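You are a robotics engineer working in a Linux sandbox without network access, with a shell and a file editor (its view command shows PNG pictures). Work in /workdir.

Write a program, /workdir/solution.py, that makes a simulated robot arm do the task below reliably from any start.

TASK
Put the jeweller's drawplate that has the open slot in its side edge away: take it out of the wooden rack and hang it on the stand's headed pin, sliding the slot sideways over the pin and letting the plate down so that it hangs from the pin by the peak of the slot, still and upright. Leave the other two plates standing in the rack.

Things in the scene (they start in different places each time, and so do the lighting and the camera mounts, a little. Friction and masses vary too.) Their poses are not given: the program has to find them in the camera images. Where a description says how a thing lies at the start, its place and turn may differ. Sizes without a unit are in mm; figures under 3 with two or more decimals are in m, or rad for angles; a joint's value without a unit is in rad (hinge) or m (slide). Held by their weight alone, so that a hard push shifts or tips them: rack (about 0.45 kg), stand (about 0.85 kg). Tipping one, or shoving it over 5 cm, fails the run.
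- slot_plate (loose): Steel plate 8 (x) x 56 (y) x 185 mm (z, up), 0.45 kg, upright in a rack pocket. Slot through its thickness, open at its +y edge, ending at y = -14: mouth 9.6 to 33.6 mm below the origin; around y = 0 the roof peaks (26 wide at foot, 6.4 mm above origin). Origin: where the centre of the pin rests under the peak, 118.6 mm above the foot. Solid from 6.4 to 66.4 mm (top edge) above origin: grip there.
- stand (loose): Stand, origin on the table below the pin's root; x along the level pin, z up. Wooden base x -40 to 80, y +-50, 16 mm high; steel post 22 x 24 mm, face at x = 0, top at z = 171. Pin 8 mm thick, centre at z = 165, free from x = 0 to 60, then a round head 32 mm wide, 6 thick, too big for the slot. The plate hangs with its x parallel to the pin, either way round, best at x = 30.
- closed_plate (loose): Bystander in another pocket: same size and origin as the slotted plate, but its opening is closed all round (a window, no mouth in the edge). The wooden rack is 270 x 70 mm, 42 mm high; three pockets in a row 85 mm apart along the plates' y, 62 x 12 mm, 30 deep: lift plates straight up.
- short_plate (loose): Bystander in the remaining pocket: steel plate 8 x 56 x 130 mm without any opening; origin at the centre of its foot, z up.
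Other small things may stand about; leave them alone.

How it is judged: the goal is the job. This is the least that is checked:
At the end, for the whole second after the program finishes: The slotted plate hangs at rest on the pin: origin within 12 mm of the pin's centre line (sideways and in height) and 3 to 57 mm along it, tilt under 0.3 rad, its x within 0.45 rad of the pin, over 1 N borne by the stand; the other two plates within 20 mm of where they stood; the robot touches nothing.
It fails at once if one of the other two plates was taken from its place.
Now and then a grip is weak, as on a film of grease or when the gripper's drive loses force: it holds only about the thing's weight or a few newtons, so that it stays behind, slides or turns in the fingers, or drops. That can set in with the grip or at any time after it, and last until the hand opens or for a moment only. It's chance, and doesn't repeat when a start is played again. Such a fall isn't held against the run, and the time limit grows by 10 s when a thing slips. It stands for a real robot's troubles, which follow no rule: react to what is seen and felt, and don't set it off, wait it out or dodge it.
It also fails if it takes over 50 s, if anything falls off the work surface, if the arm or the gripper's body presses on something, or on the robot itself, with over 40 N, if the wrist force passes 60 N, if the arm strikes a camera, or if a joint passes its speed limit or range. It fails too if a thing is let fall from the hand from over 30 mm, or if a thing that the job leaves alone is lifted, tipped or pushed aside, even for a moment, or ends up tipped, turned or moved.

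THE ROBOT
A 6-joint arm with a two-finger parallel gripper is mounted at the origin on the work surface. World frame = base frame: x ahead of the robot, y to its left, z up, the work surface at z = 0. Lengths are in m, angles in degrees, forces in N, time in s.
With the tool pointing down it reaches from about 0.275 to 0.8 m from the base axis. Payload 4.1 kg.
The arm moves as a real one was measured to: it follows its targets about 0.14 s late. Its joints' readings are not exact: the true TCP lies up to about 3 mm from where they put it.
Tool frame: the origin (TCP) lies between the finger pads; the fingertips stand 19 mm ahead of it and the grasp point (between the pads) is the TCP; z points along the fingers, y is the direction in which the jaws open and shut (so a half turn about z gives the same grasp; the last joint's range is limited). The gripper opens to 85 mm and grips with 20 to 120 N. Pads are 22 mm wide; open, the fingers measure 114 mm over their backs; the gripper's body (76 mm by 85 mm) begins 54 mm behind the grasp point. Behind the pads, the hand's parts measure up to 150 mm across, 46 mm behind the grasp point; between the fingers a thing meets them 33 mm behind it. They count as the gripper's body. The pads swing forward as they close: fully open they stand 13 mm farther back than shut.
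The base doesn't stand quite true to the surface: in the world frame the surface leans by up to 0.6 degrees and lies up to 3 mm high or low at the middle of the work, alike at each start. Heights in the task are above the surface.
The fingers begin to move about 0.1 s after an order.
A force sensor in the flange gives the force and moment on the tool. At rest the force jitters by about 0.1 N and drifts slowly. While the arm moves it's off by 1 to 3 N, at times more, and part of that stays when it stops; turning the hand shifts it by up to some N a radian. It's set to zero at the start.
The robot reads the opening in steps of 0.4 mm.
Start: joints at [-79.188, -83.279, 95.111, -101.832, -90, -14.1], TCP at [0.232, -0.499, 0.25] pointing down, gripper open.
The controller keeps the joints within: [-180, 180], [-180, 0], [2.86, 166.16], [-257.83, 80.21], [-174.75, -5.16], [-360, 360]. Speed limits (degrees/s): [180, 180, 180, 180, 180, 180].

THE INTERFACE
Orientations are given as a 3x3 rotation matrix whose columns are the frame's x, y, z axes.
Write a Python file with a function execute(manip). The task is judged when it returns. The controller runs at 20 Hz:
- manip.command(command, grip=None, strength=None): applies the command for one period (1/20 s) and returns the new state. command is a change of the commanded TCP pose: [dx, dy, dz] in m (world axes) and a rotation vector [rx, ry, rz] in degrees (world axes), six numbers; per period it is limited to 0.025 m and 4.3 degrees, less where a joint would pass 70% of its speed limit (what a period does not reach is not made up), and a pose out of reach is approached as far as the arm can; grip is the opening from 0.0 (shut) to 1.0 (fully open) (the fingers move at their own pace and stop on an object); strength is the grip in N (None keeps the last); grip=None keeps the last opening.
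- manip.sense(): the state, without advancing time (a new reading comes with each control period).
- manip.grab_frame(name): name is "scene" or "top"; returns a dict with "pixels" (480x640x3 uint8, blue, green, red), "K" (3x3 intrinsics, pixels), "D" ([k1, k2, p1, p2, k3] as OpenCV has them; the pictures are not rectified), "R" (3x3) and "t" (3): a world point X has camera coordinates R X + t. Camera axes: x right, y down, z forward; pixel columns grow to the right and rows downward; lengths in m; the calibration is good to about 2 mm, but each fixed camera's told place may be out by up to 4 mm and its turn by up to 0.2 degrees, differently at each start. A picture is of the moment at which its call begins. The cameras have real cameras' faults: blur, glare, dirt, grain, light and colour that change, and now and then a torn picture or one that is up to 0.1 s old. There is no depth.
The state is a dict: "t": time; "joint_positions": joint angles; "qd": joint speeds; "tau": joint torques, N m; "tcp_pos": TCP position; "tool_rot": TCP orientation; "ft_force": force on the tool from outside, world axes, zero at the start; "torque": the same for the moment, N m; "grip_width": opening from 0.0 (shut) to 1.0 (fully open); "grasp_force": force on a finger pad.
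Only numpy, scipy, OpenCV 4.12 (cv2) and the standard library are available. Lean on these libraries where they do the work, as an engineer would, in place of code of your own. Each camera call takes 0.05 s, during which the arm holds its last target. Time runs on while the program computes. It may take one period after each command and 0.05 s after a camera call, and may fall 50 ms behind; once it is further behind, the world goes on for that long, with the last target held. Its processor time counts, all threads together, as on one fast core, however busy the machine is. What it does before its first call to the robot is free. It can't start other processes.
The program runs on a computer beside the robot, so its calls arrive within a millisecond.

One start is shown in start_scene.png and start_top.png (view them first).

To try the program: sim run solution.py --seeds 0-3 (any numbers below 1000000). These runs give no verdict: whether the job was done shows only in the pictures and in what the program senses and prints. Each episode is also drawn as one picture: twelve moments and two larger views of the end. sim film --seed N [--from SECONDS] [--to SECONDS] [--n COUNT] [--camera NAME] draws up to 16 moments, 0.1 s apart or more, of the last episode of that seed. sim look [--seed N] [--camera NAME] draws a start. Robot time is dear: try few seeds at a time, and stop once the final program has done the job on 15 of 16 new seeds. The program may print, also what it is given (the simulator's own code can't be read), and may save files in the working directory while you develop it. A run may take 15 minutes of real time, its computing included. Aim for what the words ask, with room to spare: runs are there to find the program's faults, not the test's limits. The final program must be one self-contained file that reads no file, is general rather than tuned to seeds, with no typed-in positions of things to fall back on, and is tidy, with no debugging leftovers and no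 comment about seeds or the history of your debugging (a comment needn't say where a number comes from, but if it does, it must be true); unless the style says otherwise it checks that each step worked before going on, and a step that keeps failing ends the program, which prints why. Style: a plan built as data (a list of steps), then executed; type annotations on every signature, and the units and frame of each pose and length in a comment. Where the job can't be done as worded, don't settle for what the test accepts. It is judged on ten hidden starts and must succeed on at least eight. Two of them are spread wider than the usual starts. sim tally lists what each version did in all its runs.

View /workdir/start_scene.png

View /workdir/start_top.png

```bash
cd /workdir; ls -la; sim --help; sim run --help; sim look --help; sim film --help; nproc; python3 -c "import matplotlib"; python3 --version
```

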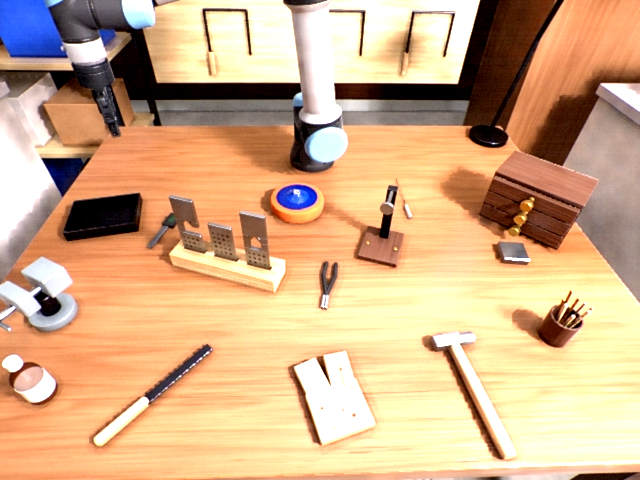

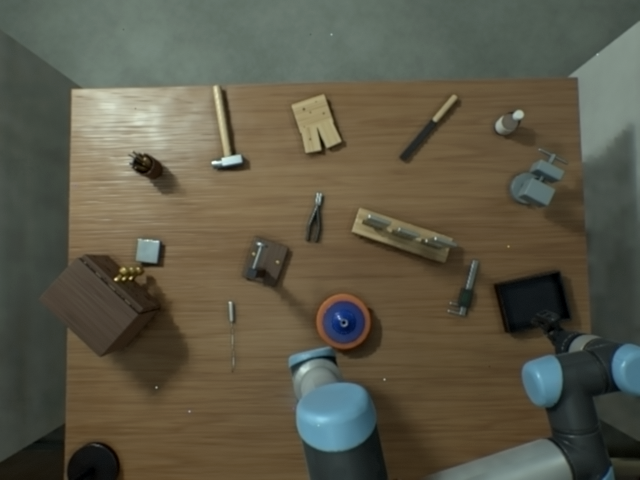

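```text
total 708
drwxr-xr-x  3 agent agent   4096 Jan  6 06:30 .
drwxr-xr-x 23 root  root    4096 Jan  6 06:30 ..
drwxr-xr-x  2 agent agent   4096 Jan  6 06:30 pics
-rw-r--r--  1 agent agent 393113 Jan  1  1970 start_scene.png
-rw-r--r--  1 agent agent 316584 Jan  1  1970 start_top.png
usage: sim [-h] {run,look,film,tally} ...

positional arguments:
  {run,look,film,tally}

options:
  -h, --help            show this help message and exit
usage: sim run [-h] [--seeds SEEDS] [--film] program

positional arguments:
  program

options:
  -h, --help     show this help message and exit
  --seeds SEEDS
  --film
usage: sim look [-h] [--seed SEED] [--camera CAMERA]

options:
  -h, --help       show this help message and exit
  --seed SEED
  --camera CAMERA
usage: sim film [-h] [--seed SEED] [--from START] [--to STOP] [--n N]
                [--camera CAMERA]

options:
  -h, --help       show this help message and exit
  --seed SEED
  --from START
  --to STOP
  --n N
  --camera CAMERA
4
Python 3.13.15
Traceback (most recent call last):
  File "<string>", line 1, in <module>
    import matplotlib
ModuleNotFoundError: No module named 'matplotlib'
```

```bash
cd /workdir; mkdir -p data; cat > cap.py <<'E'
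import numpy as np, pickle, os, time
def execute(manip):
    out={'scene':[], 'top':[], 'state':manip.sense()}
    for i in range(5):
        for n in ('scene','top'):
            out[n].append(manip.grab_frame(n))
    k=len([f for f in os.listdir('data') if f.startswith('cap')])
    pickle.dump(out,open('data/cap_%d.pkl'%time.time_ns(),'wb'))
    np.set_printoptions(precision=4,suppress=True)
    for n in ('scene','top'):
        f=out[n][0]; print(n,f['K'],f['D'],f['R'],-np.array(f['R']).T@f['t'])
    print(out['state'])
E
time sim run cap.py --seeds 0-3; ls data pics; sim tally
```

```text
seed 0: ran (1.8 s)
  peaks (forces smoothed over 0.04 s; joint_speed as a share of its limit): {'wrist_N': 0.02, 'joint_speed': 0.0}
  printed:
    scene [[390.11   0.   318.37]
     [  0.   389.63 241.48]
     [  0.     0.     1.  ]] [-0.0535  0.0622  0.      0.0009 -0.0204] [[ 0.0175  0.9998  0.0031]
     [ 0.7069 -0.0102 -0.7072]
     [-0.7071  0.0146 -0.707 ]] [ 1.1315 -0.0108  0.7426]
    top [[439.52   0.   319.5 ]
     [  0.   439.52 239.5 ]
     [  0.     0.     1.  ]] [-0.05  0.06  0.    0.    0.  ] [[-0.0059 -1.      0.0041]
     [-0.9963  0.0056 -0.0855]
     [ 0.0855 -0.0046 -0.9963]] [ 0.3991 -0.0072  1.2399]
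    {'t': 0.0, 'joint_positions': array([ -79.1885,  -83.2794,   95.1115, -101.8316,  -90.0002,  -14.1009]), 'qd': array([ 0.0579, -0.0211, -0.1119, -0.0314, -0.0763, -0.0205]), 'tau': array([ -0.0664, -28.0707, -22.6675,  -2.5193,  -0.0039,   0.0038]), 'tcp_pos': array([ 0.2317, -0.4988,  0.2503]), 'tool_rot': array([[ 0.4212, -0.907 , -0.    ],
           [-0.907 , -0.4212,  0.    ],
           [-0.    ,  0.    , -1.    ]]), 'ft_force': array([0., 0., 0.]), 'torque': array([-0.    , -0.0007,  0.0004]), 'grasp_force': 0.0, 'grip_width': 0.9987470725995317}
seed 1: ran (1.8 s)
  peaks (forces smoothed over 0.04 s; joint_speed as a share of its limit): {'wrist_N': 0.02, 'joint_speed': 0.0}
  printed:
    scene [[390.11   0.   318.37]
     [  0.   389.63 241.48]
     [  0.     0.     1.  ]] [-0.0535  0.0622  0.      0.0009 -0.0204] [[ 0.0641  0.9979  0.0054]
     [ 0.6851 -0.0401 -0.7273]
     [-0.7256  0.0503 -0.6863]] [ 1.1336 -0.0329  0.7062]
    top [[439.52   0.   319.5 ]
     [  0.   439.52 239.5 ]
     [  0.     0.     1.  ]] [-0.05  0.06  0.    0.    0.  ] [[-0.0202 -0.9998  0.0005]
     [-0.9953  0.02   -0.0951]
     [ 0.0951 -0.0025 -0.9955]] [0.384  0.0027 1.2624]
    {'t': 0.0, 'joint_positions': array([ -79.1885,  -83.2794,   95.1108, -101.8322,  -90.0002,  -14.1003]), 'qd': array([-0.0189,  0.033 , -0.0955,  0.0102,  0.1374,  0.0764]), 'tau': array([ -0.0644, -28.0827, -22.6629,  -2.5179,   0.0063,   0.0087]), 'tcp_pos': array([ 0.2317, -0.4988,  0.2503]), 'tool_rot': array([[ 0.4212, -0.907 , -0.    ],
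           [-0.907 , -0.4212, -0.    ],
           [ 0.    ,  0.    , -1.    ]]), 'ft_force': array([0., 0., 0.]), 'torque': array([0.0078, 0.0052, 0.0029]), 'grasp_force': 0.0, 'grip_width': 0.9987470725995317}
seed 2: ran (1.8 s)
  peaks (forces smoothed over 0.04 s; joint_speed as a share of its limit): {'wrist_N': 0.02, 'joint_speed': 0.0}
  printed:
    scene [[390.11   0.   318.37]
     [  0.   389.63 241.48]
     [  0.     0.     1.  ]] [-0.0535  0.0622  0.      0.0009 -0.0204] [[ 0.0087  0.9998 -0.0191]
     [ 0.6994 -0.0197 -0.7145]
     [-0.7147 -0.0072 -0.6994]] [ 1.1515 -0.0063  0.7304]
    top [[439.52   0.   319.5 ]
     [  0.   439.52 239.5 ]
     [  0.     0.     1.  ]] [-0.05  0.06  0.    0.    0.  ] [[ 0.0148 -0.9995  0.0284]
     [-0.9959 -0.0173 -0.0893]
     [ 0.0897 -0.0269 -0.9956]] [0.3936 0.0206 1.2655]
    {'t': 0.0, 'joint_positions': array([ -79.1878,  -83.2794,   95.1115, -101.8316,  -90.0002,  -14.1003]), 'qd': array([-0.0327, -0.0363,  0.0699,  0.0549,  0.0836, -0.1021]), 'tau': array([ -0.0663, -28.0909, -22.6678,  -2.5194,  -0.003 ,  -0.0065]), 'tcp_pos': array([ 0.2317, -0.4988,  0.2503]), 'tool_rot': array([[ 0.4212, -0.907 , -0.    ],
           [-0.907 , -0.4212,  0.    ],
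           [-0.    ,  0.    , -1.    ]]), 'ft_force': array([0., 0., 0.]), 'torque': array([-0.0001,  0.0011,  0.0008]), 'grasp_force': 0.0, 'grip_width': 0.9987470725995317}
seed 3: ran (1.8 s)
  peaks (forces smoothed over 0.04 s; joint_speed as a share of its limit): {'wrist_N': 0.02, 'joint_speed': 0.0}
  printed:
    scene [[390.11   0.   318.37]
     [  0.   389.63 241.48]
     [  0.     0.     1.  ]] [-0.0535  0.0622  0.      0.0009 -0.0204] [[ 0.0246  0.9997 -0.0071]
     [ 0.7004 -0.0223 -0.7134]
     [-0.7133  0.0125 -0.7007]] [ 1.1501 -0.0222  0.7316]
    top [[439.52   0.   319.5 ]
     [  0.   439.52 239.5 ]
     [  0.     0.     1.  ]] [-0.05  0.06  0.    0.    0.  ] [[ 0.0234 -0.9997 -0.008 ]
     [-0.9979 -0.0228 -0.0605]
     [ 0.0603  0.0094 -0.9981]] [0.4069 0.0037 1.2669]
    {'t': 0.0, 'joint_positions': array([ -79.1885,  -83.2794,   95.1108, -101.8316,  -89.9995,  -14.1003]), 'qd': array([-0.051 ,  0.0689,  0.0114,  0.077 , -0.0056, -0.076 ]), 'tau': array([ -0.074 , -28.1045, -22.6699,  -2.5091,   0.0013,  -0.0012]), 'tcp_pos': array([ 0.2317, -0.4988,  0.2503]), 'tool_rot': array([[ 0.4212, -0.907 ,  0.    ],
           [-0.907 , -0.4212, -0.    ],
           [ 0.    , -0.    , -1.    ]]), 'ft_force': array([0., 0., 0.]), 'torque': array([-0.0061,  0.001 ,  0.0047]), 'grasp_force': 0.0, 'grip_width': 0.9987470725995317}
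4 run
data:
cap_1799217059172354710.pkl
cap_1799217059649663854.pkl
cap_1799217060879116163.pkl
cap_1799217061160540724.pkl

pics:
version 1, cap.py: 4 runs, on seeds 0-3; peak wrist force 0 N, highest fall 0 mm, largest shift of a thing to be left alone 0 mm
The program as it stands hasn't run.

real	0m24.073s
user	0m0.063s
sys	0m0.008s
```

```bash
cd /workdir; cat > ld.py <<'E'
import pickle,glob,numpy as np,cv2
def load():
    return [pickle.load(open(f,'rb')) for f in sorted(glob.glob('data/cap_*.pkl'))]
E
python3 -c "
from ld import *
C=load()
rows=[]
for c in C:
    f=c['scene'][0];print(-np.array(f['R']).T@f['t'], type(f['K']), f.keys())
    rows.append(np.hstack([c['scene'][0]['pixels'],c['top'][0]['pixels']]))
cv2.imwrite('v.png',np.vstack(rows))
"; sim look --seed 0; sim look --seed 0 --camera foo; ls pics
```

View /workdir/v.png

```text
[ 1.15011512 -0.02221071  0.73156595] <class 'numpy.ndarray'> dict_keys(['pixels', 'K', 'D', 'R', 't'])
[ 1.15154737 -0.00632042  0.73041277] <class 'numpy.ndarray'> dict_keys(['pixels', 'K', 'D', 'R', 't'])
[ 1.13363912 -0.03290918  0.70616752] <class 'numpy.ndarray'> dict_keys(['pixels', 'K', 'D', 'R', 't'])
[ 1.13154134 -0.01084305  0.74257607] <class 'numpy.ndarray'> dict_keys(['pixels', 'K', 'D', 'R', 't'])
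picture: /workdir/pics/look_1.png
look_1.png
refused: cameras: scene, top
```

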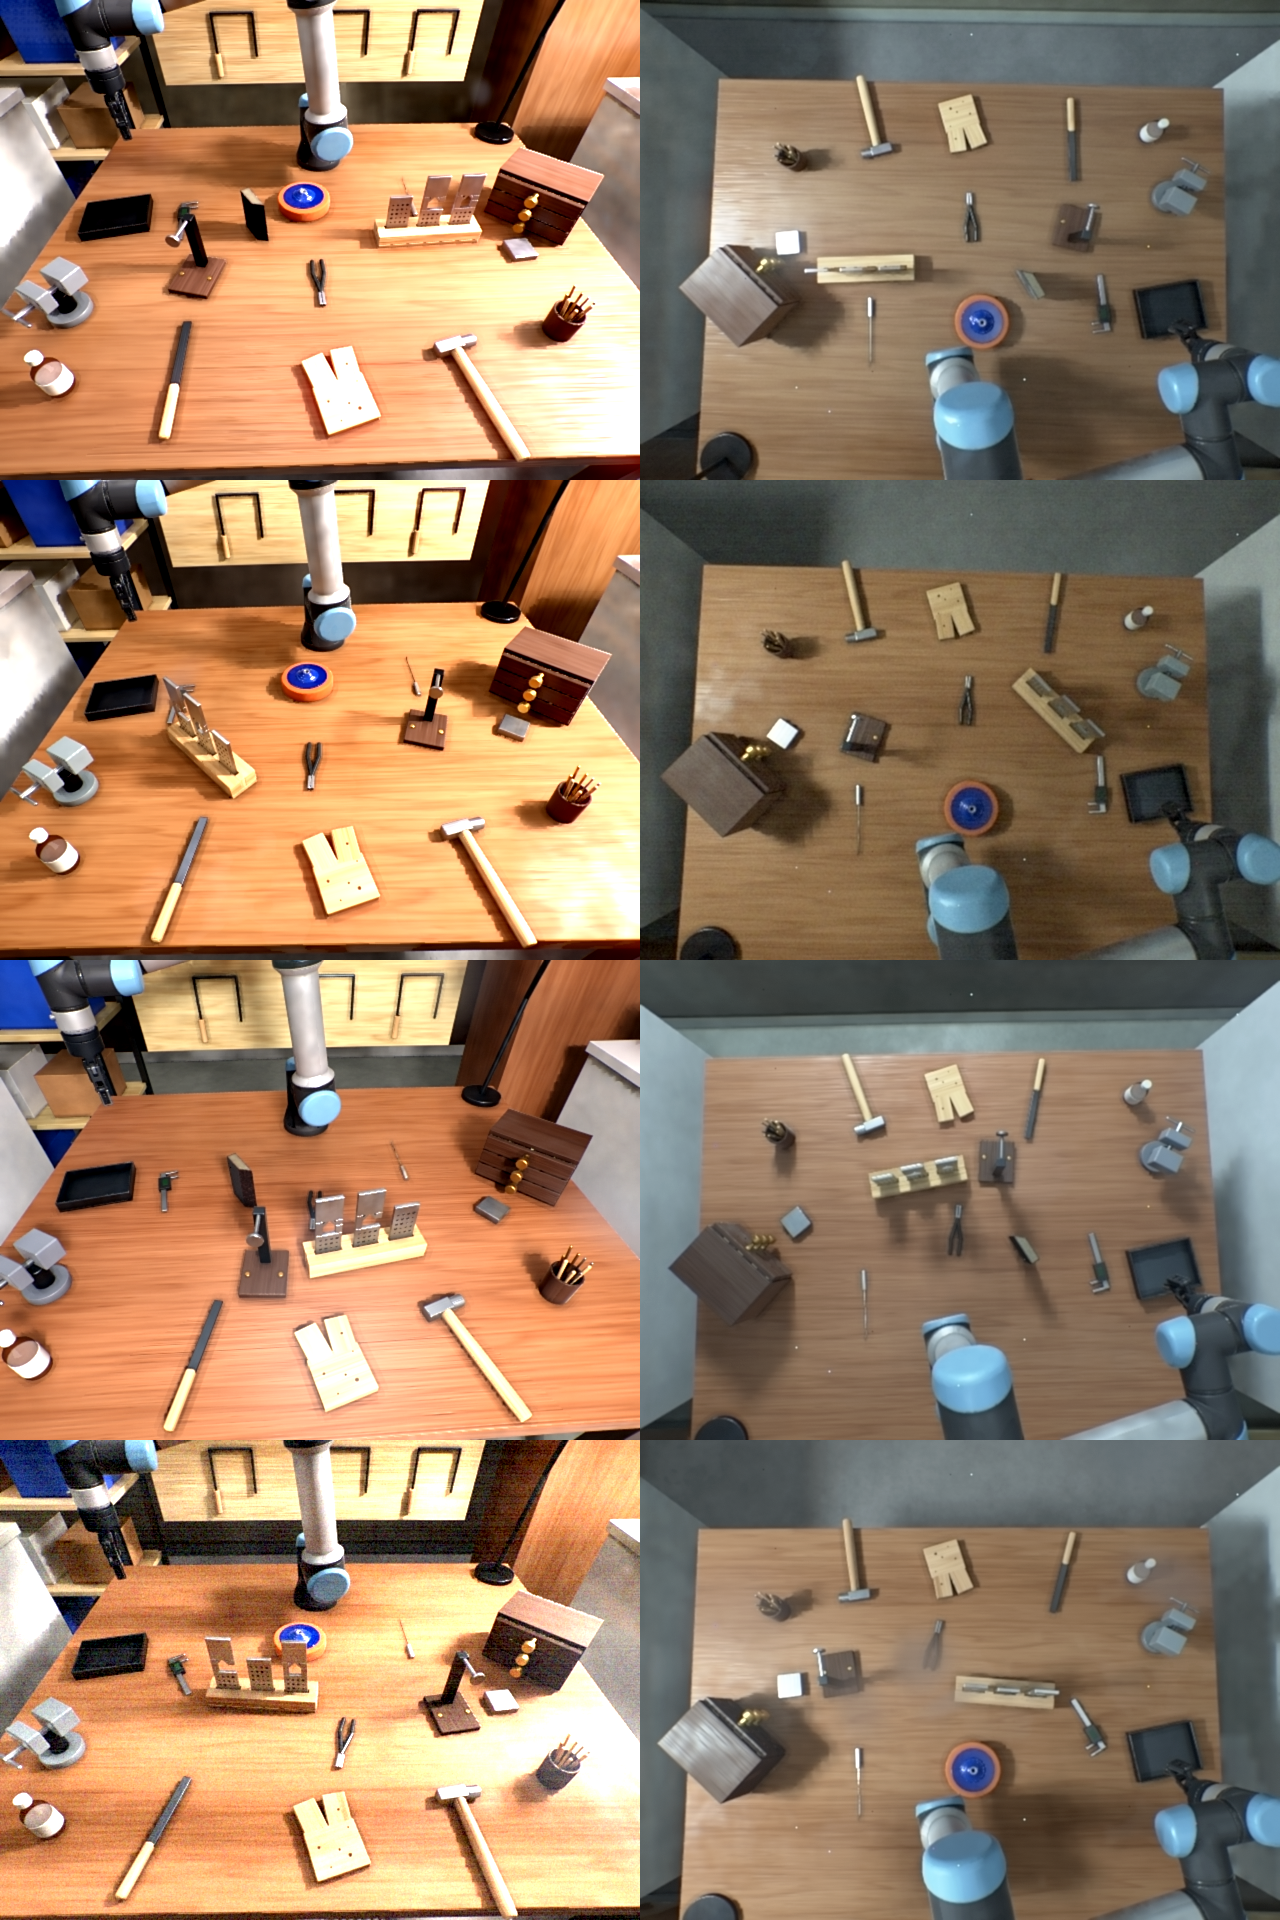

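```bash
cd /workdir; python3 -c "
from ld import *
C=load()
P=[((430,210),(190,255),(225,268),(440,225)),((210,255),(428,228),(420,230),(225,255)),((360,275),(262,290),(280,215),(357,195)),((262,235),(455,250),(365,252),(198,230))]
rows=[]
for c,p in zip(C,P):
    r=[]
    for i,(x,y) in enumerate(p):
        im=np.mean([f['pixels'] for f in c['scene' if i<2 else 'top']],0).astype(np.uint8)
        w=70 if i%2==0 else 45
        r.append(cv2.resize(im[y-60:y+60,x-w:x+w],None,fx=4,fy=4,interpolation=cv2.INTER_CUBIC))
    rows.append(np.hstack(r))
cv2.imwrite('v.png',np.vstack(rows))
"
```

View /workdir/v.png

View /workdir/pics/look_1.png

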